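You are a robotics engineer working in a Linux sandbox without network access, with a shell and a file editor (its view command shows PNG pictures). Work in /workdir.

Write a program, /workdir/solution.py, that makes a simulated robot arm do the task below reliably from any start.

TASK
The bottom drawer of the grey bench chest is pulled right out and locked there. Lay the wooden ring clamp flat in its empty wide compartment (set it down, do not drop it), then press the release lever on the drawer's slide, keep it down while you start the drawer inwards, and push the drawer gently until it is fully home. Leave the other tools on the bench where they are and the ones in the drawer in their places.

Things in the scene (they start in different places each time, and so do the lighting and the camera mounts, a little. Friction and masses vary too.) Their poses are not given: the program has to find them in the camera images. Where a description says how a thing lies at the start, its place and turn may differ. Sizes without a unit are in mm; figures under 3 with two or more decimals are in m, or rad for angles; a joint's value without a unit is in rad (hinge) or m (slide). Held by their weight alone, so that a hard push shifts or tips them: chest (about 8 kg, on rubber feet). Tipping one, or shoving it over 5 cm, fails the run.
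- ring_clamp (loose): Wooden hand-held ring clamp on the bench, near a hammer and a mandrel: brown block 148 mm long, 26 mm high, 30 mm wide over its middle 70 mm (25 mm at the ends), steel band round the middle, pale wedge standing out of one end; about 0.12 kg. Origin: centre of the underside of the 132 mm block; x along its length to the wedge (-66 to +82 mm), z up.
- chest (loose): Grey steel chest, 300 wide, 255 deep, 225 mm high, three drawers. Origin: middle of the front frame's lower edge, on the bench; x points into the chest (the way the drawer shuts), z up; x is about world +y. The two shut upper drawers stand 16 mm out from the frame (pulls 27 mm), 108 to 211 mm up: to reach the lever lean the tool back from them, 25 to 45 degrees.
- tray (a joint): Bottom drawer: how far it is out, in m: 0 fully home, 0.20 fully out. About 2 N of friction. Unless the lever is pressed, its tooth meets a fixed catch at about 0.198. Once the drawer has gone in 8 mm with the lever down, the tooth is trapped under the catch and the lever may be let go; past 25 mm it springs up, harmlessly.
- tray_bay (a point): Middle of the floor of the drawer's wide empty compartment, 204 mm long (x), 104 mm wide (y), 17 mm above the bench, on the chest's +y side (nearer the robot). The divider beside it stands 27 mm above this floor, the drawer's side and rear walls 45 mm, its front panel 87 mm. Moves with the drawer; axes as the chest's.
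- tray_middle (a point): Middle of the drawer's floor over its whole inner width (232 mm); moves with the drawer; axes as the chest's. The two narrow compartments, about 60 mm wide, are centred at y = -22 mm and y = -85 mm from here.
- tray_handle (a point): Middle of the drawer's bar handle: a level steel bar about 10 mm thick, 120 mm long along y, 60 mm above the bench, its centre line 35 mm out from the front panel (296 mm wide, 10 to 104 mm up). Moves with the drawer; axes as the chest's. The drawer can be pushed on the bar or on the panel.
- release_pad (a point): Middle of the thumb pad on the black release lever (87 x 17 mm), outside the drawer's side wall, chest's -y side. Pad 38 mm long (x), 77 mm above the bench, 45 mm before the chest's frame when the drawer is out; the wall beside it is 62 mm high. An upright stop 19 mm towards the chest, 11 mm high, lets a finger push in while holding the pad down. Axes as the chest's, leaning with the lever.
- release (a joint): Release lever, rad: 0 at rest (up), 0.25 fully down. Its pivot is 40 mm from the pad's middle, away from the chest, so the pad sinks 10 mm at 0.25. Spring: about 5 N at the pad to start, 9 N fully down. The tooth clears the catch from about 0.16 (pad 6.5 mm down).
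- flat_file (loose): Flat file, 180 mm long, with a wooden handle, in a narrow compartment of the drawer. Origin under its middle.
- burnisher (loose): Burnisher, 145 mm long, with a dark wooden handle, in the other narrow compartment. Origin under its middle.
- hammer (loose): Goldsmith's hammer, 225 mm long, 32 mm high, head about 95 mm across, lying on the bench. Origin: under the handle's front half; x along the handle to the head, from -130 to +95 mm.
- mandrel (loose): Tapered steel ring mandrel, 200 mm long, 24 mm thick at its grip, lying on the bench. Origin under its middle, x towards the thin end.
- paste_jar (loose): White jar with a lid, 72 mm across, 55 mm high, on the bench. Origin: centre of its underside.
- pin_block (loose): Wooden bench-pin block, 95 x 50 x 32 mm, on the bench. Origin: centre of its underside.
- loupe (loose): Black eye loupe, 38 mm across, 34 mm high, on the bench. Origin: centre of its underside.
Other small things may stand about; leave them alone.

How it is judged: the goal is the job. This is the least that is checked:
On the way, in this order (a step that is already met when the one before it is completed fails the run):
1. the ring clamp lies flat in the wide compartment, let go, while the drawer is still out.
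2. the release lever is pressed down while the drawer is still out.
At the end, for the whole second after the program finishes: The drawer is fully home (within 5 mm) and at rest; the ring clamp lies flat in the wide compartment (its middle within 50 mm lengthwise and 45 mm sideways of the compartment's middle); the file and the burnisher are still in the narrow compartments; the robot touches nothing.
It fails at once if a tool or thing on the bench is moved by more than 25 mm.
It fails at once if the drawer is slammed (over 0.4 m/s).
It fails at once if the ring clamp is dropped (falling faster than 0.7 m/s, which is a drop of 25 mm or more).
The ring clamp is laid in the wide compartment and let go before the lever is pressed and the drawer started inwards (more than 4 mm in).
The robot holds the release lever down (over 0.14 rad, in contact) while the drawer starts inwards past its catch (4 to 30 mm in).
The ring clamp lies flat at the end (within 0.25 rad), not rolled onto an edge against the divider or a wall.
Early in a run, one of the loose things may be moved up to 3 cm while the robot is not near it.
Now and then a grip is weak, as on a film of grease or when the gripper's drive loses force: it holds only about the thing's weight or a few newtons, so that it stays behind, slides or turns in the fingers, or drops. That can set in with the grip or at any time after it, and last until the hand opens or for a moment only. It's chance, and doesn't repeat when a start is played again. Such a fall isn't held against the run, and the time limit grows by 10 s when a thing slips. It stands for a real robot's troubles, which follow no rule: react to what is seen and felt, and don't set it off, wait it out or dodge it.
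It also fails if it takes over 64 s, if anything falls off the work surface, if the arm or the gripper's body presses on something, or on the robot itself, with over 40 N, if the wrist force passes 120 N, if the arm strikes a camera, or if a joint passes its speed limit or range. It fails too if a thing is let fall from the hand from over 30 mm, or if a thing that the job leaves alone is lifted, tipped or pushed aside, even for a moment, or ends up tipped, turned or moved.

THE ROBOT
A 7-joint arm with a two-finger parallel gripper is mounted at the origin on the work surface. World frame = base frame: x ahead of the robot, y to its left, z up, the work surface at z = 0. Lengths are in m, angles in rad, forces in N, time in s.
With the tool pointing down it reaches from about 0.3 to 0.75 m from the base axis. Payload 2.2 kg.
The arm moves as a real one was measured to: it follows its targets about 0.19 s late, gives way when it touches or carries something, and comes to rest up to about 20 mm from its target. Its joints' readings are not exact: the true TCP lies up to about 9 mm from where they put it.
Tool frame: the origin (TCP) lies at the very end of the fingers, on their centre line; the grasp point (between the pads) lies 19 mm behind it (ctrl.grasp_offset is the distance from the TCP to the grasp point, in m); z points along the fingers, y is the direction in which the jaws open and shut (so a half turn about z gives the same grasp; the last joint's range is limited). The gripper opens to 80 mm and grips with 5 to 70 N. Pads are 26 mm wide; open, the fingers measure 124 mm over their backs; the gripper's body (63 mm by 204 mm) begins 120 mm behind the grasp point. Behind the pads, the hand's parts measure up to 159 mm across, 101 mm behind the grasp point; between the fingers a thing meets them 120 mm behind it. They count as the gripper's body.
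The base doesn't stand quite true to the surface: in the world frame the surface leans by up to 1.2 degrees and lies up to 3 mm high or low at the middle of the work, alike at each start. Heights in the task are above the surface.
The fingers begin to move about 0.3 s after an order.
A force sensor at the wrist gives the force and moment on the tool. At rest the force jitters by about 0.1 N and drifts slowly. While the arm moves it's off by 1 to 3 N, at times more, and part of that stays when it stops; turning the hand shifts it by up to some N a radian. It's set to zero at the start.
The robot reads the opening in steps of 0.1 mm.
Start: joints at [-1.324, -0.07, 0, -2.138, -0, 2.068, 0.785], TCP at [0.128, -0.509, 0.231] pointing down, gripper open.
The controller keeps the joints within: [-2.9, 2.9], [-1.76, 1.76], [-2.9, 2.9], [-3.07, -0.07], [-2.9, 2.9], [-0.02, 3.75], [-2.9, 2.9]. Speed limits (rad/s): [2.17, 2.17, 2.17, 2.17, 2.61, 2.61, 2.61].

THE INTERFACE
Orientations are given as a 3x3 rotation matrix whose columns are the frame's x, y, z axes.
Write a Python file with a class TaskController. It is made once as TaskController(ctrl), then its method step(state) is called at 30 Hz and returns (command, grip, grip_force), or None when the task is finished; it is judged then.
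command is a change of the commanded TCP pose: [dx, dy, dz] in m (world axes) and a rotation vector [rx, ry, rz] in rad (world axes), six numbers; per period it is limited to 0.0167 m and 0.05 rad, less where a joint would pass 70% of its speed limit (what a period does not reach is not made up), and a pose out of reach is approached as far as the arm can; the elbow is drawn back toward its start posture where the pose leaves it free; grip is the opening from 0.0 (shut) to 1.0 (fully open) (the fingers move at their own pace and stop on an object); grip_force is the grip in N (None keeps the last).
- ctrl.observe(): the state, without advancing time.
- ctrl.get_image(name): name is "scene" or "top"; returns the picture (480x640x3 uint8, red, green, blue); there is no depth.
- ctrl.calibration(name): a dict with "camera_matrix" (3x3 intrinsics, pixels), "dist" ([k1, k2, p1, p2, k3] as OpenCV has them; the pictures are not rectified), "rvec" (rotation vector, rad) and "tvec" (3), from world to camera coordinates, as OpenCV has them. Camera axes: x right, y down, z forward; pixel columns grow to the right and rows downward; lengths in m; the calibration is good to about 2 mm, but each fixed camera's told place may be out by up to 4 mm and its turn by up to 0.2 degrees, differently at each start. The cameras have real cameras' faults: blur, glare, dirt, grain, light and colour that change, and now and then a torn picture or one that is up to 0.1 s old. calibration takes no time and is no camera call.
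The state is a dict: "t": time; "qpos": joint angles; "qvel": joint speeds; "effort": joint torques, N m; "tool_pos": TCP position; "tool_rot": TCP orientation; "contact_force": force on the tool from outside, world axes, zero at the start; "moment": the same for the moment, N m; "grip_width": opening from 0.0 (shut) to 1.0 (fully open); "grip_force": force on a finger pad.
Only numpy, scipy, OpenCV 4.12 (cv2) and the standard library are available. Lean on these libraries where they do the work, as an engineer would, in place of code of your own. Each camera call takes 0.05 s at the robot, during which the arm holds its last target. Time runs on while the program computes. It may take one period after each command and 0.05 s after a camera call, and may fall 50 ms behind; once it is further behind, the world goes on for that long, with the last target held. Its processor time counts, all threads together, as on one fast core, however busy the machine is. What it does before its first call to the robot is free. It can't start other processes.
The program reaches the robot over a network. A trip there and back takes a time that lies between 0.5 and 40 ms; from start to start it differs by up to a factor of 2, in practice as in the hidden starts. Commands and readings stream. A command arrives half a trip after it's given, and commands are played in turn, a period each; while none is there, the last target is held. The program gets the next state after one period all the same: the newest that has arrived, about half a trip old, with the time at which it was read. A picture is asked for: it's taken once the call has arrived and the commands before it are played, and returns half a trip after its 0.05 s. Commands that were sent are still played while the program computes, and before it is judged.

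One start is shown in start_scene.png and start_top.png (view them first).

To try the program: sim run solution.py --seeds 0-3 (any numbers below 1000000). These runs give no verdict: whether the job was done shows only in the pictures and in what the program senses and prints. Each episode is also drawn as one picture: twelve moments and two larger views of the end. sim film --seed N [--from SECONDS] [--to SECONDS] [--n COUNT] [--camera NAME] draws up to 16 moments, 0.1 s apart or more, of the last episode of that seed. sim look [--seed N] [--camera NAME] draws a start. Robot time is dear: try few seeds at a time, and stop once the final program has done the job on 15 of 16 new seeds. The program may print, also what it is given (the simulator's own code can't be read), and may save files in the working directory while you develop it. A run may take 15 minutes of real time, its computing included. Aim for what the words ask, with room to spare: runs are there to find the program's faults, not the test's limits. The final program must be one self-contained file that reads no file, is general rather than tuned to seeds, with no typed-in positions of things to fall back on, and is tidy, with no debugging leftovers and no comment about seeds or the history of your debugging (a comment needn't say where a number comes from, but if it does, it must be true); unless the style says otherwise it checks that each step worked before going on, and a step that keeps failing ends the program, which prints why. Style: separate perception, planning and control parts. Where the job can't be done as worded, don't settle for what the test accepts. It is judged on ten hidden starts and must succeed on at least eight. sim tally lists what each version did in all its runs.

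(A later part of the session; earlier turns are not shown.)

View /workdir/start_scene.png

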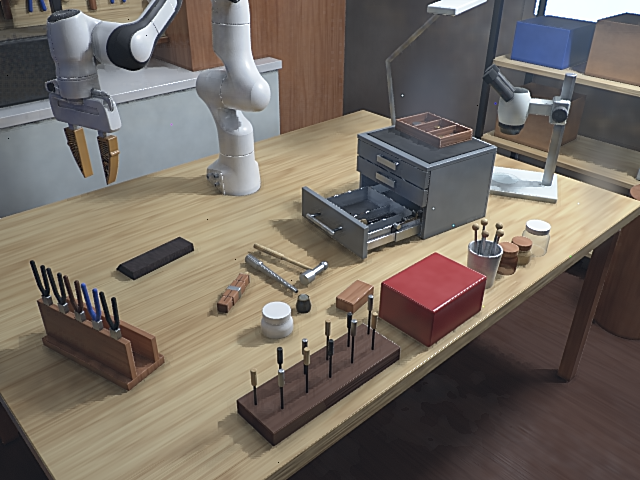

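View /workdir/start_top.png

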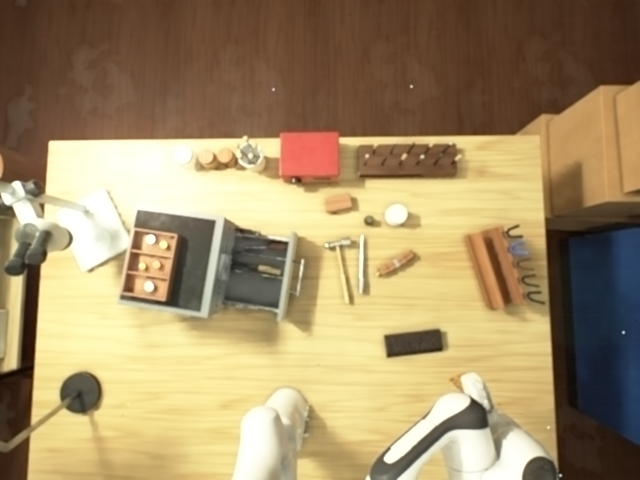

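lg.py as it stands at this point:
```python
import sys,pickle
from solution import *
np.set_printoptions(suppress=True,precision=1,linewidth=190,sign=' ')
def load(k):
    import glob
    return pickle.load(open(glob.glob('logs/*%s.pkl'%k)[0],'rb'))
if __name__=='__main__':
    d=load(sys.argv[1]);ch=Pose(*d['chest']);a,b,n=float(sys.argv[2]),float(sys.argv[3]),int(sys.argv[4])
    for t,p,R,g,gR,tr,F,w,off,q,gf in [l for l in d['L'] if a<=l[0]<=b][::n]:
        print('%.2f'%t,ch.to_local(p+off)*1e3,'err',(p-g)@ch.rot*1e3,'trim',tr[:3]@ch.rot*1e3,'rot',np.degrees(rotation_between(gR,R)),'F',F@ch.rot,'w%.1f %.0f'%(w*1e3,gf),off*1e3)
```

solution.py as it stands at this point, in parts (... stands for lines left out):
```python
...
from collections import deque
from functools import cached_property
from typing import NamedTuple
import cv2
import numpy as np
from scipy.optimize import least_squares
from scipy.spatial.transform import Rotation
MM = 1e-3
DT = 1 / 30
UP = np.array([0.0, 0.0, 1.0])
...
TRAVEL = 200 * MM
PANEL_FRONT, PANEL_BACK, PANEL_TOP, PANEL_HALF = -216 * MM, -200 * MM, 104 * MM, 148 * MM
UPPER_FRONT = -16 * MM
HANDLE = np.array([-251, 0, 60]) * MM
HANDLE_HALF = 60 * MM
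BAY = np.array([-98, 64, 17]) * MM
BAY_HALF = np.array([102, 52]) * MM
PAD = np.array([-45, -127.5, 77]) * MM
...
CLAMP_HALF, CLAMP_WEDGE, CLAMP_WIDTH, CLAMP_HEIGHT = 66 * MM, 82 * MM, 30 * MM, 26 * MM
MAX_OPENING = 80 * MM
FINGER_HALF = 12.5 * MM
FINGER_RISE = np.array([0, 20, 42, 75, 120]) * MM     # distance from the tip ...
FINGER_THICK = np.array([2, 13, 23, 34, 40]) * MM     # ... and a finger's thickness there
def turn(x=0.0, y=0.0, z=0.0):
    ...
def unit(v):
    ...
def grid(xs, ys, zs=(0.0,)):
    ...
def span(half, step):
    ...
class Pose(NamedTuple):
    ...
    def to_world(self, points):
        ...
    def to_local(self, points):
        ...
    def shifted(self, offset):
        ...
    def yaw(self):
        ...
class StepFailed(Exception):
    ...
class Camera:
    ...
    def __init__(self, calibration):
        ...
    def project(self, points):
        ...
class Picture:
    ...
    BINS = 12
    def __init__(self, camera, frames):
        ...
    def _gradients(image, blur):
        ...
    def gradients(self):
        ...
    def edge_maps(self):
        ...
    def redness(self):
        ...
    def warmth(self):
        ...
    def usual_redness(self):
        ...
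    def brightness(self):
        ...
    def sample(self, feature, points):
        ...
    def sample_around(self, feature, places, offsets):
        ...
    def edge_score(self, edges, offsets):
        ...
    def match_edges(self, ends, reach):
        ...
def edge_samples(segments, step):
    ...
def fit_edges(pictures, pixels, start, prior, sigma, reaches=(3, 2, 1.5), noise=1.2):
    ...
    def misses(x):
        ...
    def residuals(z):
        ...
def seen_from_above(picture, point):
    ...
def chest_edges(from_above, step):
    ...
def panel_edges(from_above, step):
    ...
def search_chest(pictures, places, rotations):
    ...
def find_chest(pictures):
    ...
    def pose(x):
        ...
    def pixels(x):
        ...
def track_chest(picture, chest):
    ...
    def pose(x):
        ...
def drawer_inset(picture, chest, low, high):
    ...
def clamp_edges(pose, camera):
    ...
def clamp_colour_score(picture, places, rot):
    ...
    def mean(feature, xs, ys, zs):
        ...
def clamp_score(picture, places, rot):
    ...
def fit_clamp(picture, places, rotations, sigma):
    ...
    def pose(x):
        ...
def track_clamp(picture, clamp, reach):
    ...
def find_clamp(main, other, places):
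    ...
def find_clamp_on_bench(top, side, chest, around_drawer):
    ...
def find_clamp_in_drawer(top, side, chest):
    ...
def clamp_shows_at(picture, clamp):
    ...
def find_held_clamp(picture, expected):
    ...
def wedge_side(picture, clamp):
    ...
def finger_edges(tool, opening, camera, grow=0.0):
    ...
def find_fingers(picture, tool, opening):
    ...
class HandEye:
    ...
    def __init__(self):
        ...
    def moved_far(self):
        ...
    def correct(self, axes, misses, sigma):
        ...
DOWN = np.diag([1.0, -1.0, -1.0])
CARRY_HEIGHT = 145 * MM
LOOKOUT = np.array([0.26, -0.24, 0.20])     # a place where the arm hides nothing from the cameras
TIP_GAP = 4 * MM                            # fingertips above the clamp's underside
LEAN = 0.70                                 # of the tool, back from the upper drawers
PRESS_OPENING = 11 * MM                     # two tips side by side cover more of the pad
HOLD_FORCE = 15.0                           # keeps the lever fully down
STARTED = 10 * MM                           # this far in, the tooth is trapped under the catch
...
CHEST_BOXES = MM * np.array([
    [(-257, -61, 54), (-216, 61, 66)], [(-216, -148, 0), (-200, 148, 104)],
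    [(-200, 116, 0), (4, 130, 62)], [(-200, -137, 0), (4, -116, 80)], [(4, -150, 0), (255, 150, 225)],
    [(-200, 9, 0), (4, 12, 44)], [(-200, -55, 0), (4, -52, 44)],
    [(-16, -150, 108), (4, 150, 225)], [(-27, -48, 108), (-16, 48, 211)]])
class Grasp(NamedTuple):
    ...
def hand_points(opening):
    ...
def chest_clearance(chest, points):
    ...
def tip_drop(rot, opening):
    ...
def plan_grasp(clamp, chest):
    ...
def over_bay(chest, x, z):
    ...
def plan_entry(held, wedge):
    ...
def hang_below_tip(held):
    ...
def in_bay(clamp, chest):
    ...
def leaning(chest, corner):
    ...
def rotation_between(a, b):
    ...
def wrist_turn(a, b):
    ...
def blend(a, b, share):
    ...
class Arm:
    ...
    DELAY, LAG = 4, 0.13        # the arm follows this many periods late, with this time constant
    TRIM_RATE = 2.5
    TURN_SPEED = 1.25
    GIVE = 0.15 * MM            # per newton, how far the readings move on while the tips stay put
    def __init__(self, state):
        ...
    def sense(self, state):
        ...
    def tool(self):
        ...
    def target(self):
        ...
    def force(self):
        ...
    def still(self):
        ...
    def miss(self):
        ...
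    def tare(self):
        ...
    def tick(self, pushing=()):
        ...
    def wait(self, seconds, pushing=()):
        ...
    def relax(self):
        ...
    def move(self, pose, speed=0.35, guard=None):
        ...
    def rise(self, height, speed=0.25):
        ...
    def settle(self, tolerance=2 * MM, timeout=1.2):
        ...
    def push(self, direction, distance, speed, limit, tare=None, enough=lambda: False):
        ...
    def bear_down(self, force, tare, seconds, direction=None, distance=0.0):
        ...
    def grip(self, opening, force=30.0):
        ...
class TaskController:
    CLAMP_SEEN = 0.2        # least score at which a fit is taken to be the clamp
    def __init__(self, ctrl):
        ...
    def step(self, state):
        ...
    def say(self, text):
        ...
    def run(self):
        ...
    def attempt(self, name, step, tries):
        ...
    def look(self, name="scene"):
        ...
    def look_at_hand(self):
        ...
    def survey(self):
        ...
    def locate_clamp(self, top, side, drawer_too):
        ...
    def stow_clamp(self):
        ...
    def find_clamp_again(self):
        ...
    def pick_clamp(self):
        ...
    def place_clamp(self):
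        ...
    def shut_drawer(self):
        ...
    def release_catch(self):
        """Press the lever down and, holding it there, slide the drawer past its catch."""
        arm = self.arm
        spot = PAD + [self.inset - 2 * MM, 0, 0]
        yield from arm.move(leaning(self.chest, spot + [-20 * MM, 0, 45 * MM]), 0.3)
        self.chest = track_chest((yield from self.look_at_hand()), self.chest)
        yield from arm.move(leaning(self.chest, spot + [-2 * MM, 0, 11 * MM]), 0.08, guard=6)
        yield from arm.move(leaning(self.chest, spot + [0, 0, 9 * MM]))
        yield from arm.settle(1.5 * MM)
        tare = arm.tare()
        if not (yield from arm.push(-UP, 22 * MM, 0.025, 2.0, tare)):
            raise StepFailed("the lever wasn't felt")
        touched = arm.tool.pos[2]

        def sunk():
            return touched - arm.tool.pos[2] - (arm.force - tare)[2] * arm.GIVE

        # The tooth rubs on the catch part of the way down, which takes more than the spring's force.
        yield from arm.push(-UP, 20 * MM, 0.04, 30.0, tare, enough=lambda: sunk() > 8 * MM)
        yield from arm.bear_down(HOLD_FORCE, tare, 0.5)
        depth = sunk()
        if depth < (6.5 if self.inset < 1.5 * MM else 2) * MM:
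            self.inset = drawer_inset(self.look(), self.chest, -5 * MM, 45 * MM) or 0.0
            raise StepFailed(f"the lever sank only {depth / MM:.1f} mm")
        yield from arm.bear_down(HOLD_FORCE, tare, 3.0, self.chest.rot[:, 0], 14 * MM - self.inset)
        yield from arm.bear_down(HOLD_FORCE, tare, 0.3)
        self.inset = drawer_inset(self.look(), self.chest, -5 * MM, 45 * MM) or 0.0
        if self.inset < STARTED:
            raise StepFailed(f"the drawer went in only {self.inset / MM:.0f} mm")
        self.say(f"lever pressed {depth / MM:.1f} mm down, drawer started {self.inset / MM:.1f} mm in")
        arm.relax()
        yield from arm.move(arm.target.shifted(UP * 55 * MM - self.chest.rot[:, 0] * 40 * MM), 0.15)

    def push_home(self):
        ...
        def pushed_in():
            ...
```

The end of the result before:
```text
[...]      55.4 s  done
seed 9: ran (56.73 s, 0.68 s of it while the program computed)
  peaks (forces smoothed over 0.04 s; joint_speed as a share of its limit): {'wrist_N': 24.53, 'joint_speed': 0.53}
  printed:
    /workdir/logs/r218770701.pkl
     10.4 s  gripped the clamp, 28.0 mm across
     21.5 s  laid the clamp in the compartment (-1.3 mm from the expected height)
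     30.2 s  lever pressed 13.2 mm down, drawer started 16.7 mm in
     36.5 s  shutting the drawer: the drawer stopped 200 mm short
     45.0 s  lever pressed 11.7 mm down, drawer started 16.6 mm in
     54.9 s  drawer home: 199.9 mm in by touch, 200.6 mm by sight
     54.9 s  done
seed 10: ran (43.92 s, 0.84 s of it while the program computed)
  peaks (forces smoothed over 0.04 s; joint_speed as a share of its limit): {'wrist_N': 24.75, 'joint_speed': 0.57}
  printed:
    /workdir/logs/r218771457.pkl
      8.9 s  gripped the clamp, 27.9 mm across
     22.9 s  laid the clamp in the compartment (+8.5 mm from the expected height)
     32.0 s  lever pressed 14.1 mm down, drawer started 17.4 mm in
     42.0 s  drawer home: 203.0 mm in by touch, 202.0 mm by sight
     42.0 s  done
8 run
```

```bash
cd /workdir; f(){ python3 lg.py $@ | sed 's/trim \[[^]]*\]//;s/rot \[[^]]*\]//'; }; f 8345 30.8 35.5 3; echo; f 0701 29.8 32 3; echo; f 1457 15 23 6; python3 ov.py 8345 0701 1457 5326
```

View /tmp/a.png

```text
30.81 [ -22.9 -132.    67.5] err [-11.4  -3.9  29.2]   F [ 1.9 -6.8 15.8] w12.6 30 [ 1.9  2.5  0. ]
30.91 [ -21.3 -132.    67.5] err [-11.8  -3.9  29.4]   F [ 2.  -7.3 15.9] w12.6 30 [ 1.9  2.5  0. ]
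31.01 [ -19.5 -132.    67.5] err [-12.   -3.9  29.6]   F [ 1.9 -7.4 15.7] w12.6 30 [ 1.9  2.5  0. ]
31.11 [ -17.6 -132.    67.5] err [-3.3 -3.9 29.8]   F [ 1.9 -7.9 16.2] w12.6 30 [ 1.9  2.5  0. ]
31.21 [ -16.1 -132.    67.5] err [-1.8 -4.  30. ]   F [ 3.3 -8.5 15.7] w12.6 31 [ 1.9  2.5  0. ]
31.31 [ -16.1 -132.    67.5] err [-1.8 -3.9 30.2]   F [ 3.  -8.7 15.7] w12.6 31 [ 1.9  2.5  0. ]
31.66 [ -16.  -131.9   67.5] err [ 2.3  0.  -3. ]   F [ 2.7 -9.2 15.9] w12.6 31 [ 1.9  2.5  0. ]
31.76 [ -16.2 -132.2   68.3] err [  7.8  -0.2 -10.1]   F [ 5.7 -9.5  7.2] w12.6 30 [ 1.9  2.5  0. ]
31.86 [ -16.7 -132.3   72.5] err [ 15.   -0.3 -16.7]   F [ 6.  -8.8  5. ] w12.4 30 [ 1.9  2.5  0. ]
31.96 [ -18.7 -131.9   73.5] err [ 21.5   0.  -27.4]   F [  8.7 -14.2  -4.6] w12.3 30 [ 1.9  2.5  0. ]
32.06 [ -22.5 -132.1   73.8] err [ 25.4  -0.1 -37.8]   F [  9.8 -13.   -8.6] w12.2 30 [ 1.9  2.5  0. ]
32.16 [ -29.3 -132.1   74.2] err [ 24.3  -0.1 -45.2]   F [  9.  -13.5 -12.2] w12.0 30 [ 1.9  2.5  0. ]
32.26 [ -37.9 -131.5   76.3] err [ 17.9   0.5 -46.1]   F [ 12.  -14.3  -1.8] w12.2 30 [ 1.9  2.5  0. ]
32.36 [ -42.2 -130.    87.6] err [ 19.    1.  -35.3]   F [ 5.1 -6.3 -0.5] w11.5 0 [ 1.9  2.5  0. ]
32.46 [ -48.6 -125.7  103.9] err [ 26.9   2.8 -20.3]   F [ 4.2 -5.3  1.5] w11.1 0 [ 1.9  2.5  0. ]
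32.56 [ -56.1 -124.8  118.7] err [40.4  0.1 -7.4]   F [ 4.8 -5.4  1.8] w11.0 0 [ 1.9  2.5  0. ]
32.66 [ -65.2 -123.3  126.6] err [56.6 -3.  -1.7]   F [ 5.6 -5.6  2.4] w11.0 0 [ 1.9  2.5  0. ]
32.76 [ -80.2 -121.   129.3] err [69.  -5.5 -1.3]   F [ 4.1 -6.3  2.3] w11.0 0 [ 1.9  2.5  0. ]
32.86 [-102.5 -117.8  129.8] err [73.6 -7.1 -3.2]   F [ 5.4 -6.   0.6] w11.0 0 [ 1.9  2.5  0. ]
32.96 [-130.5 -113.3  130.1] err [69.8 -6.8 -5. ]   F [ 3.9 -5.9  0.9] w11.0 0 [ 1.9  2.5  0. ]
33.06 [-160.5 -107.2  131.1] err [58.8 -4.1 -5.7]   F [ 3.7 -5.9  1.2] w11.0 0 [ 1.9  2.5  0. ]
33.16 [-188.5 -100.5  132.8] err [42.5  0.6 -5. ]   F [ 3.5 -5.9  1. ] w11.0 0 [ 1.9  2.5  0. ]
33.26 [-211.3  -95.   135.1] err [22.   5.7 -2.4]   F [ 3.1 -5.3  0.8] w11.0 0 [ 1.9  2.5  0. ]
33.36 [-226.9  -91.6  137.2] err [ 5.6  9.   6.3]   F [ 3.  -5.1  1.5] w11.0 0 [ 1.9  2.5  0. ]
33.46 [-233.7  -90.5  138.3] err [-2.8 10.1 19.3]   F [ 3.  -5.4  1.5] w11.0 0 [ 1.9  2.5  0. ]
33.56 [-233.7  -90.3  137.8] err [-4.7 10.4 33.2]   F [ 4.  -5.6  2.1] w11.0 0 [ 1.9  2.5  0. ]
33.66 [-231.3  -89.1  134. ] err [-4.1 11.5 43.3]   F [ 4.4 -5.7  2.3] w11.0 0 [ 1.9  2.5  0. ]
33.76 [-228.8  -88.5  124.1] err [-2.9 12.2 43.9]   F [ 4.1 -5.2  2.4] w11.0 0 [ 1.9  2.5  0. ]
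33.86 [-226.7  -89.2  109.4] err [-1.3 11.4 33.3]   F [ 4.  -6.1  1.5] w11.0 0 [ 1.9  2.5  0. ]
33.96 [-224.3  -90.    96.9] err [  1.   10.6  20.8]   F [ 0.7 -0.9 21.8] w11.0 11 [ 1.9  2.5  0. ]
34.06 [-225.7  -91.6   97.3] err [-0.3  9.1 21.2]   F [ 1.4 -2.8  9.9] w11.0 4 [ 1.9  2.5  0. ]
34.16 [-226.2  -91.8   96.9] err [-0.8  8.8 20.9]   F [ 1.9 -3.4  9.8] w11.0 4 [ 1.9  2.5  0. ]
34.26 [-226.2  -92.3   96.7] err [-0.9  8.4 20.6]   F [ 1.5 -2.2 10.5] w11.0 4 [ 1.9  2.5  0. ]
34.36 [-226.5  -92.7   96.2] err [-1.1  8.  20.2]   F [ 1.1 -1.5 11.3] w11.0 5 [ 1.9  2.5  0. ]
34.46 [-226.9  -93.4   95.7] err [-1.6  7.2 19.7]   F [ 0.5 -1.2 12.2] w11.0 5 [ 1.9  2.5  0. ]
34.56 [-227.3  -94.2   95.1] err [-6.   6.5 19. ]   F [ 0.2 -0.6 13.2] w11.0 6 [ 1.9  2.5  0. ]
34.66 [-227.5  -94.9   94.5] err [-10.1   5.8  18.5]   F [-0.7  0.3 14.1] w11.0 7 [ 1.9  2.5  0. ]
34.76 [-227.1  -95.1   94.3] err [-13.7   5.6  18.3]   F [-2.5  1.9 15.7] w11.0 8 [ 1.9  2.5  0. ]
34.86 [-226.8  -95.4   94.3] err [-17.4   5.3  18.3]   F [-4.2  3.4 16.6] w11.0 9 [ 1.9  2.5  0. ]
34.96 [-226.5  -95.6   94.2] err [-21.1   5.   18.1]   F [-6.2  4.7 18. ] w11.0 10 [ 1.9  2.5  0. ]
35.06 [-226.2  -95.9   94.1] err [-24.9   4.7  18. ]   F [-7.8  6.3 19.5] w11.0 11 [ 1.9  2.5  0. ]
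35.16 [-225.9  -96.1   93.9] err [-28.6   4.6  17.9]   F [-9.5  7.7 21.3] w11.0 12 [ 1.9  2.5  0. ]
35.26 [-225.7  -96.2   93.7] err [ 2.2 -0.  -0.1]   F [-11.4   8.9  23.6] w11.0 14 [ 1.9  2.5  0. ]
35.36 [-225.8  -96.3   93.6] err [10.  -0.1 -0.2]   F [-10.7   8.9  24.4] w11.0 14 [ 1.9  2.5  0. ]
35.46 [-230.2  -98.6   93.5] err [13.5 -2.4 -0.3]   F [ 2.  -3.9  3.3] w11.0 1 [ 1.9  2.5  0. ]

29.80 [ -21.7 -130.4   67.2] err [-11.3  -2.7  25. ]   F [-0.9  5.2 15.3] w12.6 30 [ 2.7  5.8  1.6]
29.90 [ -20.3 -130.5   67.2] err [-11.8  -2.7  25.1]   F [-0.9  4.8 15.3] w12.6 30 [ 2.7  5.8  1.6]
30.00 [ -18.8 -130.5   67.2] err [-3.5 -2.8 25.1]   F [-1.   4.4 15.1] w12.6 30 [ 2.7  5.8  1.6]
30.10 [ -17.8 -130.5   67.2] err [-2.5 -2.7 25.3]   F [  0.3   3.7  14.5] w12.6 30 [ 2.7  5.8  1.6]
30.20 [ -17.8 -130.4   67.2] err [-2.5 -2.7 25.6]   F [  0.2   3.5  14.8] w12.6 30 [ 2.7  5.8  1.6]
30.54 [ -17.7 -130.4   67.2] err [ 2.3  0.  -3.1]   F [-0.3  3.3 15. ] w12.6 30 [ 2.7  5.8  1.6]
30.64 [ -17.9 -130.7   68.1] err [  7.8  -0.2 -10. ]   F [ 2.2  3.8  6.4] w12.4 30 [ 2.7  5.8  1.6]
30.74 [ -18.5 -130.8   71.5] err [ 15.   -0.3 -17.4]   F [ 3.4  4.   5.1] w12.3 30 [ 2.7  5.8  1.6]
30.84 [ -20.  -130.4   72.8] err [ 21.9   0.2 -27.8]   F [ 5.  -1.8 -4.7] w12.0 30 [ 2.7  5.8  1.6]
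30.94 [ -23.3 -130.6   73. ] err [ 26.4   0.  -38.3]   F [ 6.6 -0.6 -8.4] w12.0 30 [ 2.7  5.8  1.6]
31.04 [ -30.  -130.6   73.5] err [ 25.4   0.1 -45.6]   F [  6.5  -1.4 -13.2] w11.9 30 [ 2.7  5.8  1.6]
31.14 [ -37.8 -130.1   75.8] err [ 19.7   0.6 -46.4]   F [ 6.7 -0.7 -1. ] w12.0 30 [ 2.7  5.8  1.6]
31.24 [ -42.5 -129.2   87.3] err [ 20.4   0.6 -35.4]   F [ 2.9  4.  -1.3] w11.4 0 [ 2.7  5.8  1.6]
31.34 [ -51.  -128.5  103. ] err [ 26.3  -1.1 -20.9]   F [ 1.   4.   1.2] w11.1 0 [ 2.7  5.8  1.6]
31.44 [ -59.3 -127.9  116.3] err [39.  -4.  -9.6]   F [ 1.   4.4  1.6] w11.0 0 [ 2.7  5.8  1.6]
31.54 [ -68.9 -125.4  123.3] err [54.8 -5.8 -4.8]   F [ 1.8  3.9  1. ] w11.0 0 [ 2.7  5.8  1.6]
31.64 [ -83.9 -121.7  126.2] err [67.  -6.8 -4.3]   F [ 3.6  3.3 -0.3] w11.0 0 [ 2.7  5.8  1.6]
31.74 [-106.2 -116.8  128.3] err [71.7 -6.4 -4.7]   F [ 2.5  4.1 -0.1] w11.0 0 [ 2.7  5.8  1.6]
31.84 [-133.8 -110.6  131.7] err [68.2 -4.4 -3.4]   F [ 1.9  4.3  0.5] w11.0 0 [ 2.7  5.8  1.6]
31.94 [-162.9 -104.4  135.9] err [58.2 -1.3 -0.9]   F [ 0.8  3.9  1.4] w11.0 0 [ 2.7  5.8  1.6]

15.02 [-106.1   63.3  134.3] err [-2.4  1.4 -0.6]   F [-0.9 -2.7 -1.5] w27.1 30 [ 6.2  4.5  1.2]
15.22 [-104.2   60.6  134.4] err [-0.5 -1.3  6.7]   F [-0.7 -2.7 -1.2] w27.1 30 [ 6.2  4.5  1.2]
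15.42 [-103.2   60.3  131.3] err [ 0.6 -1.7 17.4]   F [-0.6 -2.8 -0.8] w27.1 30 [ 6.2  4.5  1.2]
15.62 [-101.8   58.4  121. ] err [ 1.9 -3.5 22.7]   F [-1.1 -2.8 -0.7] w27.1 30 [ 6.2  4.5  1.2]
15.82 [-102.2   58.7  104.6] err [ 1.6 -3.3 18.5]   F [-1.1 -3.1 -1.6] w27.1 30 [ 6.2  4.5  1.2]
16.02 [-103.2   60.5   89.9] err [ 0.5 -1.4  7.9]   F [-1.1 -3.2 -1.1] w27.1 30 [ 6.2  4.5  1.2]
16.22 [-103.7   61.9   82.6] err [-1.7 -0.  10.2]   F [-1.1 -3.1 -1.3] w27.1 30 [ 6.2  4.5  1.2]
16.42 [-102.6   61.6   77.6] err [-3.2 -0.3 20.5]   F [-0.9 -2.8 -0.8] w27.1 30 [ 6.2  4.5  1.2]
16.62 [-100.4   62.3   64.3] err [-2.7  0.4 16.8]   F [-0.7 -2.5 -0.9] w27.1 30 [ 6.2  4.5  1.2]
16.82 [-98.8  63.5  50.2] err [-1.   1.6  2.9]   F [-0.4 -2.9 -1.5] w27.1 30 [ 6.2  4.5  1.2]
17.02 [-98.8  64.1  45.5] err [-1.1  2.2 -1.8]   F [-0.9 -2.8 -1.3] w27.1 30 [ 6.2  4.5  1.2]
17.22 [-98.8  63.6  45.6] err [-1.1  1.7  2.5]   F [-0.9 -2.6 -1.2] w27.1 30 [ 6.2  4.5  1.2]
17.42 [-98.3  62.7  45.2] err [-0.6  0.7  7.1]   F [-1.1 -2.8 -0.8] w27.1 30 [ 6.2  4.5  1.2]
17.62 [-98.   62.2  41.1] err [-0.2  0.2  8. ]   F [-1.  -2.6 -1.5] w27.1 30 [ 6.2  4.5  1.2]
17.82 [-98.   62.4  35.5] err [-0.2  0.4  7.4]   F [-0.8 -3.  -1.1] w27.1 30 [ 6.2  4.5  1.2]
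18.02 [-98.   62.5  30.3] err [-0.2  0.5  7.2]   F [-0.9 -2.7 -0.7] w27.1 30 [ 6.2  4.5  1.2]
18.22 [-97.5  61.1  30. ] err [ 0.3 -1.   9.4]   F [-1.4 -1.8  3.6] w29.2 6 [ 6.2  4.5  1.2]
18.42 [-97.4  60.6  29.9] err [ 0.5 -1.5 10.8]   F [-1.4 -1.1  5.7] w29.2 6 [ 6.2  4.5  1.2]
18.62 [-97.4  60.5  29.8] err [ 0.5 -1.5 11.2]   F [-1.5 -0.9  6.2] w29.2 6 [ 6.2  4.5  1.2]
18.82 [-97.4  60.5  29.8] err [ 0.5 -1.6 11.4]   F [-1.4 -0.9  6.6] w29.2 6 [ 6.2  4.5  1.2]
19.02 [-97.4  60.5  29.8] err [ 0.5 -1.5 11.4]   F [-1.5 -0.9  6.7] w29.2 6 [ 6.2  4.5  1.2]
19.22 [-97.4  60.5  29.8] err [ 0.5 -1.5 11.2]   F [-1.4 -0.8  6.9] w29.2 6 [ 6.2  4.5  1.2]
19.42 [-97.4  60.6  29.8] err [ 0.5 -1.5 10.9]   F [-1.4 -0.9  7.2] w29.2 6 [ 6.2  4.5  1.2]
19.62 [-97.4  60.5  29.8] err [ 0.5 -1.5 10.4]   F [-1.3 -0.9  7.2] w29.2 6 [ 6.2  4.5  1.2]
19.82 [-97.4  60.5  29.8] err [ 0.5 -1.5  9.9]   F [-1.3 -0.8  7.4] w29.2 6 [ 6.2  4.5  1.2]
20.02 [-97.4  60.5  29.8] err [ 0.5 -1.5  9.2]   F [-1.2 -0.8  7.4] w29.2 6 [ 6.2  4.5  1.2]
20.22 [-97.4  60.4  29.9] err [ 0.  -0.2  0.2]   F [-1.  -1.7  2.8] w27.1 30 [ 6.2  4.5  1.2]
20.42 [-97.4  60.3  30. ] err [ 0.  -0.3  0.2]   F [-0.5 -2.1  1.8] w27.1 30 [ 6.2  4.5  1.2]
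20.62 [-98.1  59.9  30. ] err [-0.7 -0.7  0.3]   F [-1.1 -2.7  0.3] w41.8 0 [ 6.2  4.5  1.2]
20.82 [-98.7  59.6  30. ] err [-1.3 -0.9 -0.1]   F [-1.  -2.6  0.2] w44.0 0 [ 6.2  4.5  1.2]
21.02 [-98.3  59.8  30. ] err [ -1.   -0.7 -10.8]   F [-0.9 -2.7  0.1] w44.0 0 [ 6.2  4.5  1.2]
21.22 [-97.8  59.7  31.8] err [ -0.5  -0.7 -23.8]   F [-1.3 -2.5 -0.6] w44.0 0 [ 6.2  4.5  1.2]
21.42 [-97.2  57.7  43.6] err [  0.5  -2.8 -18.6]   F [-0.6 -2.7  0. ] w44.0 0 [ 6.2  4.5  1.2]
21.62 [-97.2  57.   55.6] err [  5.9  -3.9 -34.2]   F [-0.4 -2.5 -0.3] w44.0 0 [ 6.2  4.5  1.2]
21.82 [-101.4   59.2   73.1] err [  8.7  -2.4 -53.5]   F [-0.9 -2.7 -1.8] w44.0 0 [ 6.2  4.5  1.2]
22.02 [-107.7   59.   109.7] err [  6.   -2.9 -35.3]   F [-1.2 -3.2 -0.6] w44.0 0 [ 6.2  4.5  1.2]
22.22 [-112.1   59.5  141.1] err [ 1.6 -2.4 -3.9]   F [-1.1 -2.6  0.9] w44.0 0 [ 6.2  4.5  1.2]
22.42 [-112.4   60.5  147.3] err [ 1.3 -1.5  2.3]   F [-0.8 -2.8  0.1] w44.0 0 [ 6.2  4.5  1.2]
22.62 [-113.3   62.4  145.6] err [ 0.4  0.5  0.6]   F [-0.8 -2.5 -0.1] w44.0 0 [ 6.2  4.5  1.2]
22.82 [-114.1   63.4  144.6] err [-0.4  1.5 -0.4]   F [-0.9 -2.7 -0.3] w44.0 0 [ 6.2  4.5  1.2]
8345 4.4 [ 4.7  1.6]
8345 15.1 [ 1.7  0.1]
   held [-5.2 -0.  -9.5] [-3.3  0.  -9.3] 0.32 1.00 pitch 0.02
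8345 22.9 [ 1.2 -0.1]
8345 25.4 [ 3.4  0.5]
0701 5.3 [ 5.4  2.6]
0701 14.1 [ 3.2  8.1]
   held [-3.9  0.1 -1.8] [ -1.6   0.  -10.9] 0.26 -1.00 pitch 0.01
0701 21.5 [ 4.1  0.6]
0701 23.9 [ 6.4  3.3]
1457 4.3 [ 7.6 -1. ]
1457 13.6 [ 1.5  4.6]
   held [-0.7  0.1  3.2] [ 0.4  0.  -8.7] 0.26 0.74 pitch 0.03
1457 22.9 [ 0.8  0.1]
1457 25.4 [ 4.3  1.3]
5326 6.9 [ 3.2  0.1]
5326 17.2 [-1.7  0.4]
   held [-0.1  0.2 -8.6] [ 0.1  0.  -8.8] 0.18 -1.00 pitch 0.02
5326 24.5 [-3.1 -1. ]
5326 27.0 [-0.1 -0.1]
```

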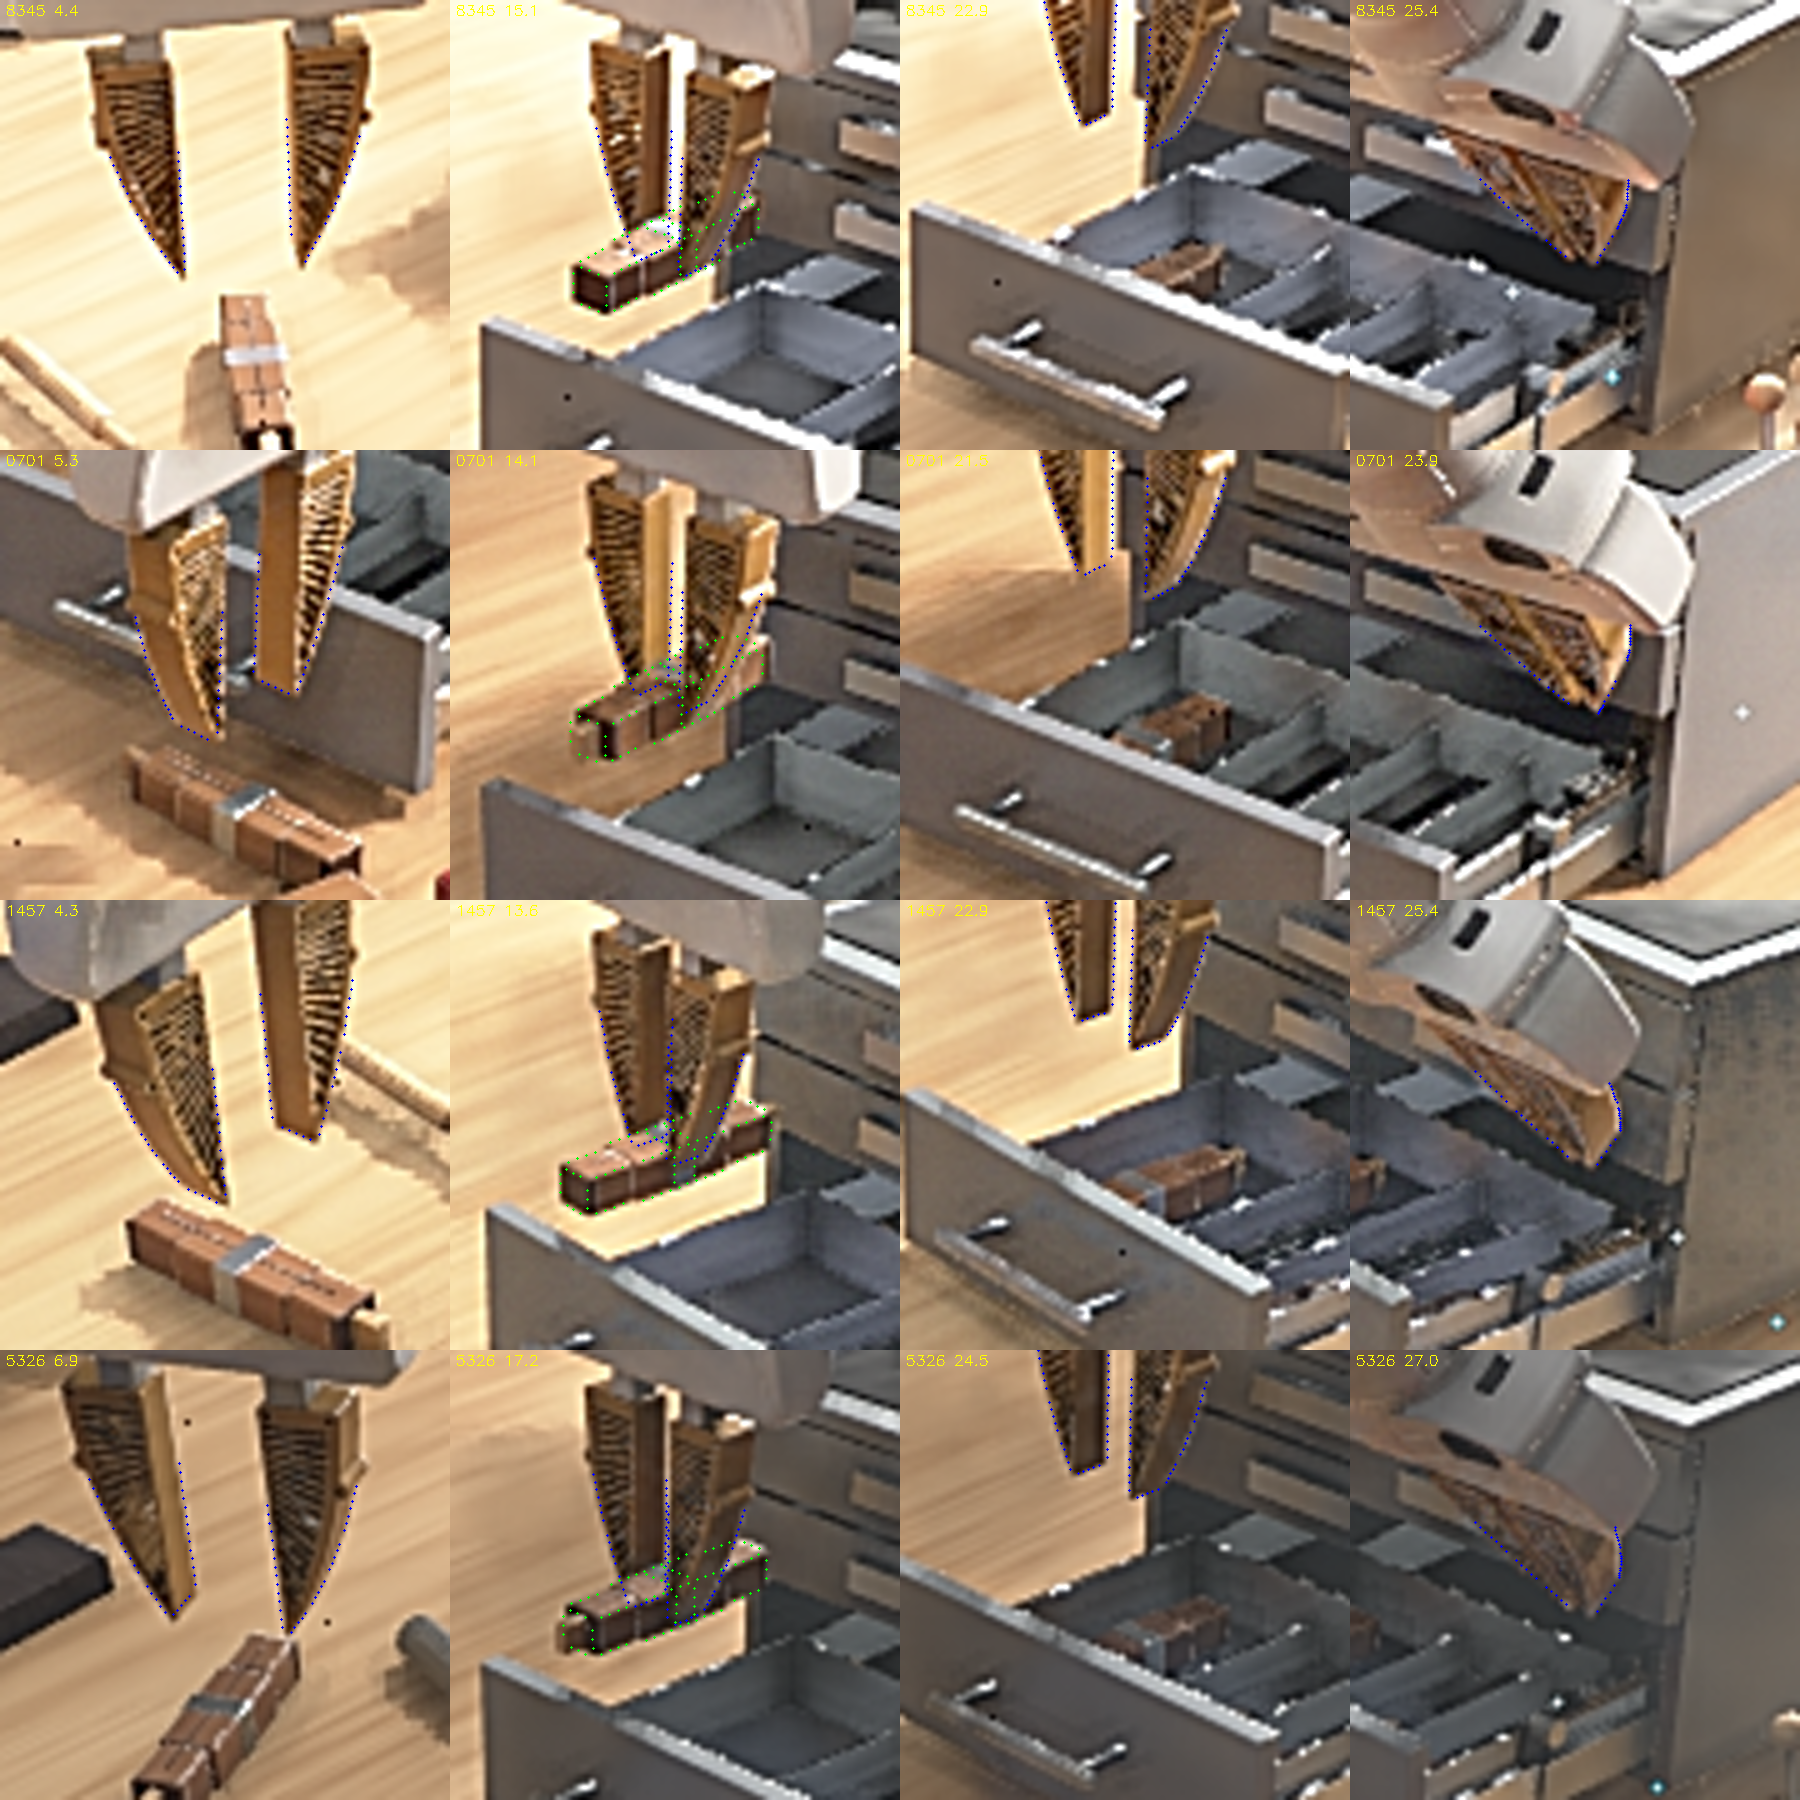

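```bash
cd /workdir; f(){ python3 lg.py $@ | sed 's/trim \[[^]]*\]//;s/rot \[[^]]*\]//'; }; f 8345 27.6 30.4 3; echo; f 0701 26.6 29.2 3; python3 - <<'E'
from lg import *
import glob
for f in sorted(glob.glob('logs/*.pkl'))[3:]:
    d=pickle.load(open(f,'rb'));ch=Pose(*d['chest']);t=[m[0] for m in d['M'] if 'lever pressed' in m[1]]
    for t0 in t:
        L=[l for l in d['L'] if t0-3.5<l[0]<t0];l=L[-1];print(f,ch.to_local(l[1]+l[8])*1e3,'w %.1f gf %.0f'%(l[7]*1e3,l[10]),l[8]*1e3)
E
```

```text
27.61 [ -38.1 -128.2   85.9] err [-0.1 -0.1  6.8]   F [ 4.2 -5.5  1.7] w11.0 0 [ 1.9  2.5  0. ]
27.71 [ -37.8 -128.4   84.3] err [ 0.2 -0.3  8.3]   F [ 3.4 -5.   4.3] w11.0 2 [ 1.9  2.5  0. ]
27.81 [ -38.  -128.5   84.6] err [ 0.1 -0.4 12.5]   F [ 3.8 -4.9  4. ] w11.0 1 [ 1.9  2.5  0. ]
27.91 [ -37.9 -128.5   84. ] err [ 0.1 -0.4 15.9]   F [ 3.5 -4.6  5.3] w11.0 2 [ 1.9  2.5  0. ]
28.01 [ -37.5 -128.5   82.4] err [ 0.6 -0.4 18.4]   F [ 4.1 -4.5  5.6] w11.0 2 [ 1.9  2.5  0. ]
28.11 [ -36.8 -128.6   80.1] err [ 1.3 -0.5 20.1]   F [ 3.2 -4.2  7.9] w11.0 3 [ 1.9  2.5  0. ]
28.21 [ -36.8 -128.7   79.2] err [ 1.3 -0.6 23.2]   F [ 2.7 -3.7 10. ] w11.0 4 [ 1.9  2.5  0. ]
28.31 [ -36.9 -128.7   79. ] err [ 1.2 -0.6 27. ]   F [ 2.8 -3.6 10.7] w11.0 5 [ 1.9  2.5  0. ]
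28.41 [ -36.8 -128.7   78.4] err [ 1.3 -0.6 30.3]   F [ 2.6 -3.1 13. ] w11.0 6 [ 1.9  2.5  0. ]
28.51 [ -36.9 -128.7   78. ] err [ 1.3 -0.6 34. ]   F [ 2.3 -2.8 14.4] w11.0 6 [ 1.9  2.5  0. ]
28.61 [ -36.9 -128.7   77.6] err [ 1.3 -0.6 37.5]   F [ 2.  -2.3 16.3] w11.0 7 [ 1.9  2.5  0. ]
28.71 [ -36.8 -128.7   77.1] err [ 1.4 -0.6 41.1]   F [ 1.9 -1.9 18.2] w11.0 8 [ 1.9  2.5  0. ]
28.81 [ -36.8 -128.7   76.7] err [ 1.4 -0.6 44.7]   F [ 1.5 -1.4 19.5] w11.0 9 [ 1.9  2.5  0. ]
28.91 [ -36.8 -128.7   76.2] err [ 1.5 -0.7 48.1]   F [ 1.4 -1.2 20.9] w11.0 10 [ 1.9  2.5  0. ]
29.01 [ -36.6 -128.6   73.5] err [ 1.7 -0.6 48.7]   F [ 6.  -4.3 11.7] w11.0 4 [ 1.9  2.5  0. ]
29.11 [ -35.2 -132.3   67. ] err [ 3.1 -4.2 42.2]   F [-1.1 -0.1 27.3] w12.6 30 [ 1.9  2.5  0. ]
29.21 [ -33.4 -132.1   67.2] err [ 4.8 -4.1 39.6]   F [ 2.9 -1.6 22.3] w12.7 31 [ 1.9  2.5  0. ]
29.31 [ -33.3 -132.1   67.2] err [ 4.9 -4.1 37.3]   F [ 3.2 -1.8 21.9] w12.7 31 [ 1.9  2.5  0. ]
29.41 [ -33.3 -132.2   67.3] err [ 4.9 -4.1 35.5]   F [ 3.6 -2.1 20.7] w12.7 31 [ 1.9  2.5  0. ]
29.51 [ -33.4 -132.1   67.3] err [ 4.2 -4.  33.9]   F [ 4.3 -3.1 19.6] w12.7 31 [ 1.9  2.5  0. ]
29.61 [ -33.4 -132.    67.4] err [ 2.1 -3.9 33. ]   F [ 5.  -4.5 18.4] w12.7 31 [ 1.9  2.5  0. ]
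29.71 [ -33.3 -131.9   67.4] err [ 0.2 -3.8 32.3]   F [ 4.6 -5.  18.1] w12.7 31 [ 1.9  2.5  0. ]
29.81 [ -33.2 -131.9   67.4] err [-1.7 -3.8 31.4]   F [ 3.6 -4.6 18.5] w12.7 31 [ 1.9  2.5  0. ]
29.91 [ -33.2 -131.9   67.4] err [-3.6 -3.8 30.6]   F [ 3.  -4.5 18.4] w12.7 31 [ 1.9  2.5  0. ]
30.01 [ -33.1 -131.9   67.4] err [-5.6 -3.8 29.9]   F [ 2.3 -4.3 18. ] w12.6 31 [ 1.9  2.5  0. ]
30.11 [ -33.  -131.9   67.4] err [-7.5 -3.8 29.4]   F [ 1.8 -4.3 17.7] w12.6 31 [ 1.9  2.5  0. ]
30.21 [ -32.5 -131.9   67.5] err [-9.  -3.9 28.9]   F [ 1.6 -4.4 17.3] w12.6 30 [ 1.9  2.5  0. ]
30.31 [ -31.3 -131.9   67.5] err [-9.8 -3.9 28.7]   F [ 1.8 -4.6 17. ] w12.6 30 [ 1.9  2.5  0. ]

26.60 [ -37.8 -126.6   87.4] err [-0.1  1.3  7.5]   F [ 1.1  3.8  0.2] w11.0 0 [ 2.7  5.8  1.6]
26.70 [ -37.7 -126.4   84.9] err [-0.   1.5  7.5]   F [ 1.   4.   0.4] w11.0 0 [ 2.7  5.8  1.6]
26.80 [ -37.5 -126.5   83. ] err [ 0.2  1.4  8.6]   F [ 0.6  4.1  3.3] w11.0 2 [ 2.7  5.8  1.6]
26.90 [ -37.6 -126.6   83.1] err [  0.2   1.3  12.7]   F [ 0.9  4.3  3.6] w11.0 1 [ 2.7  5.8  1.6]
27.00 [ -37.6 -126.6   82.6] err [  0.1   1.2  16.3]   F [ 0.9  4.7  4.7] w11.0 2 [ 2.7  5.8  1.6]
27.10 [ -37.2 -126.6   81.1] err [  0.5   1.3  18.7]   F [ 1.1  4.2  5.4] w11.0 2 [ 2.7  5.8  1.6]
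27.20 [ -36.5 -126.5   78.9] err [  1.2   1.3  20.5]   F [ 0.2  4.8  8.1] w11.0 4 [ 2.7  5.8  1.6]
27.30 [ -36.7 -126.6   77.9] err [  1.1   1.2  23.5]   F [ 0.4  5.3  9.8] w11.0 5 [ 2.7  5.8  1.6]
27.40 [ -36.7 -126.6   77.7] err [  1.1   1.2  27.3]   F [  0.3   5.3  10.8] w11.0 5 [ 2.7  5.8  1.6]
27.50 [ -36.6 -126.6   77.1] err [  1.2   1.2  30.7]   F [  0.2   5.7  13. ] w11.0 6 [ 2.7  5.8  1.6]
27.60 [ -36.6 -126.6   76.7] err [  1.2   1.1  34.3]   F [-0.1  6.2 14.7] w11.0 7 [ 2.7  5.8  1.6]
27.70 [ -36.6 -126.7   76.2] err [  1.2   1.   37.8]   F [-0.3  7.  16.6] w11.0 8 [ 2.7  5.8  1.6]
27.80 [ -36.6 -126.8   75.7] err [  1.2   0.9  41.3]   F [-0.6  7.7 18.3] w11.0 9 [ 2.7  5.8  1.6]
27.90 [ -36.5 -126.8   75.1] err [  1.3   0.9  44.7]   F [-0.6  8.1 19.1] w11.0 9 [ 2.7  5.8  1.6]
28.00 [ -35.4 -126.7   69.9] err [  2.5   1.   41.6]   F [-0.2  7.1 18.5] w11.0 9 [ 2.7  5.8  1.6]
28.10 [ -34.7 -130.6   66.5] err [ 3.1 -2.9 37.2]   F [-0.8 11.2 28. ] w12.7 30 [ 2.7  5.8  1.6]
28.20 [ -34.2 -130.5   66.9] err [ 3.6 -2.8 34.9]   F [  0.7   9.8  21.3] w12.6 30 [ 2.7  5.8  1.6]
28.30 [ -34.2 -130.5   67. ] err [ 3.6 -2.7 32.8]   F [  0.7   9.2  20.6] w12.6 30 [ 2.7  5.8  1.6]
28.40 [ -34.2 -130.4   67. ] err [ 3.6 -2.7 31. ]   F [  1.2   8.   19.3] w12.6 30 [ 2.7  5.8  1.6]
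28.50 [ -34.2 -130.3   67.1] err [ 2.2 -2.6 29.7]   F [  1.8   6.8  18.1] w12.6 30 [ 2.7  5.8  1.6]
28.60 [ -34.2 -130.2   67.1] err [ 0.2 -2.5 28.9]   F [  2.    5.9  16.8] w12.6 30 [ 2.7  5.8  1.6]
28.70 [ -34.1 -130.2   67.2] err [-1.7 -2.4 28.5]   F [  1.1   5.5  16.4] w12.6 30 [ 2.7  5.8  1.6]
28.80 [ -34.1 -130.2   67.1] err [-3.6 -2.4 28. ]   F [  0.3   5.8  17.2] w12.6 30 [ 2.7  5.8  1.6]
28.90 [ -34.  -130.2   67.1] err [-5.5 -2.4 27.2]   F [-0.5  6.3 17.2] w12.6 30 [ 2.7  5.8  1.6]
29.00 [ -33.9 -130.2   67.1] err [-7.4 -2.5 26.6]   F [-1.1  6.4 16.9] w12.6 30 [ 2.7  5.8  1.6]
29.10 [ -33.5 -130.3   67.2] err [-9.  -2.5 26.1]   F [-1.3  6.6 16.5] w12.6 30 [ 2.7  5.8  1.6]
29.20 [ -32.4 -130.3   67.2] err [-9.9 -2.6 25.8]   F [-1.1  6.6 15.7] w12.6 30 [ 2.7  5.8  1.6]
logs/r218363446.pkl [ -15.2 -128.3   70.2] w 11.0 gf 7 [ 1.9  4.5  0.9]
logs/r218363492.pkl [ -17.4 -131.2   69.4] w 11.6 gf 27 [ 3.8  4.1  1.2]
logs/r218363610.pkl [ -16.3 -128.4   69. ] w 11.0 gf 7 [-0.8  5.6  1.3]
logs/r218652615.pkl [ -16.3 -130.1   70. ] w 11.6 gf 25 [-3.8  2.6 -0.3]
logs/r218652745.pkl [ -15.4 -127.8   71. ] w 11.0 gf 7 [-2.5  0.9 -0.3]
logs/r218653053.pkl [ -15.8 -128.8   68.1] w 11.5 gf 24 [-1.7  4.6 -1.5]
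logs/r218653297.pkl [ -14.6 -128.9   70.5] w 11.0 gf 7 [ 0.7  2.   0.4]
logs/r218765326.pkl [ -17.3 -132.3   67.1] w 11.4 gf 16 [ 0.1 -1.1  0.1]
logs/r218768345.pkl [ -16.1 -132.    67.5] w 12.6 gf 31 [ 1.9  2.5  0. ]
logs/r218768345.pkl [ -12.7 -128.    70.3] w 11.0 gf 7 [ 2.4  2.6 -0.4]
logs/r218770701.pkl [ -17.8 -130.4   67.2] w 12.6 gf 30 [ 2.7  5.8  1.6]
logs/r218770701.pkl [ -17.3 -130.1   68.6] w 11.6 gf 25 [ 2.8  5.8  1.6]
logs/r218771457.pkl [ -17.8 -132.    67.2] w 11.4 gf 16 [ 3.2  1.9  1.3]
```

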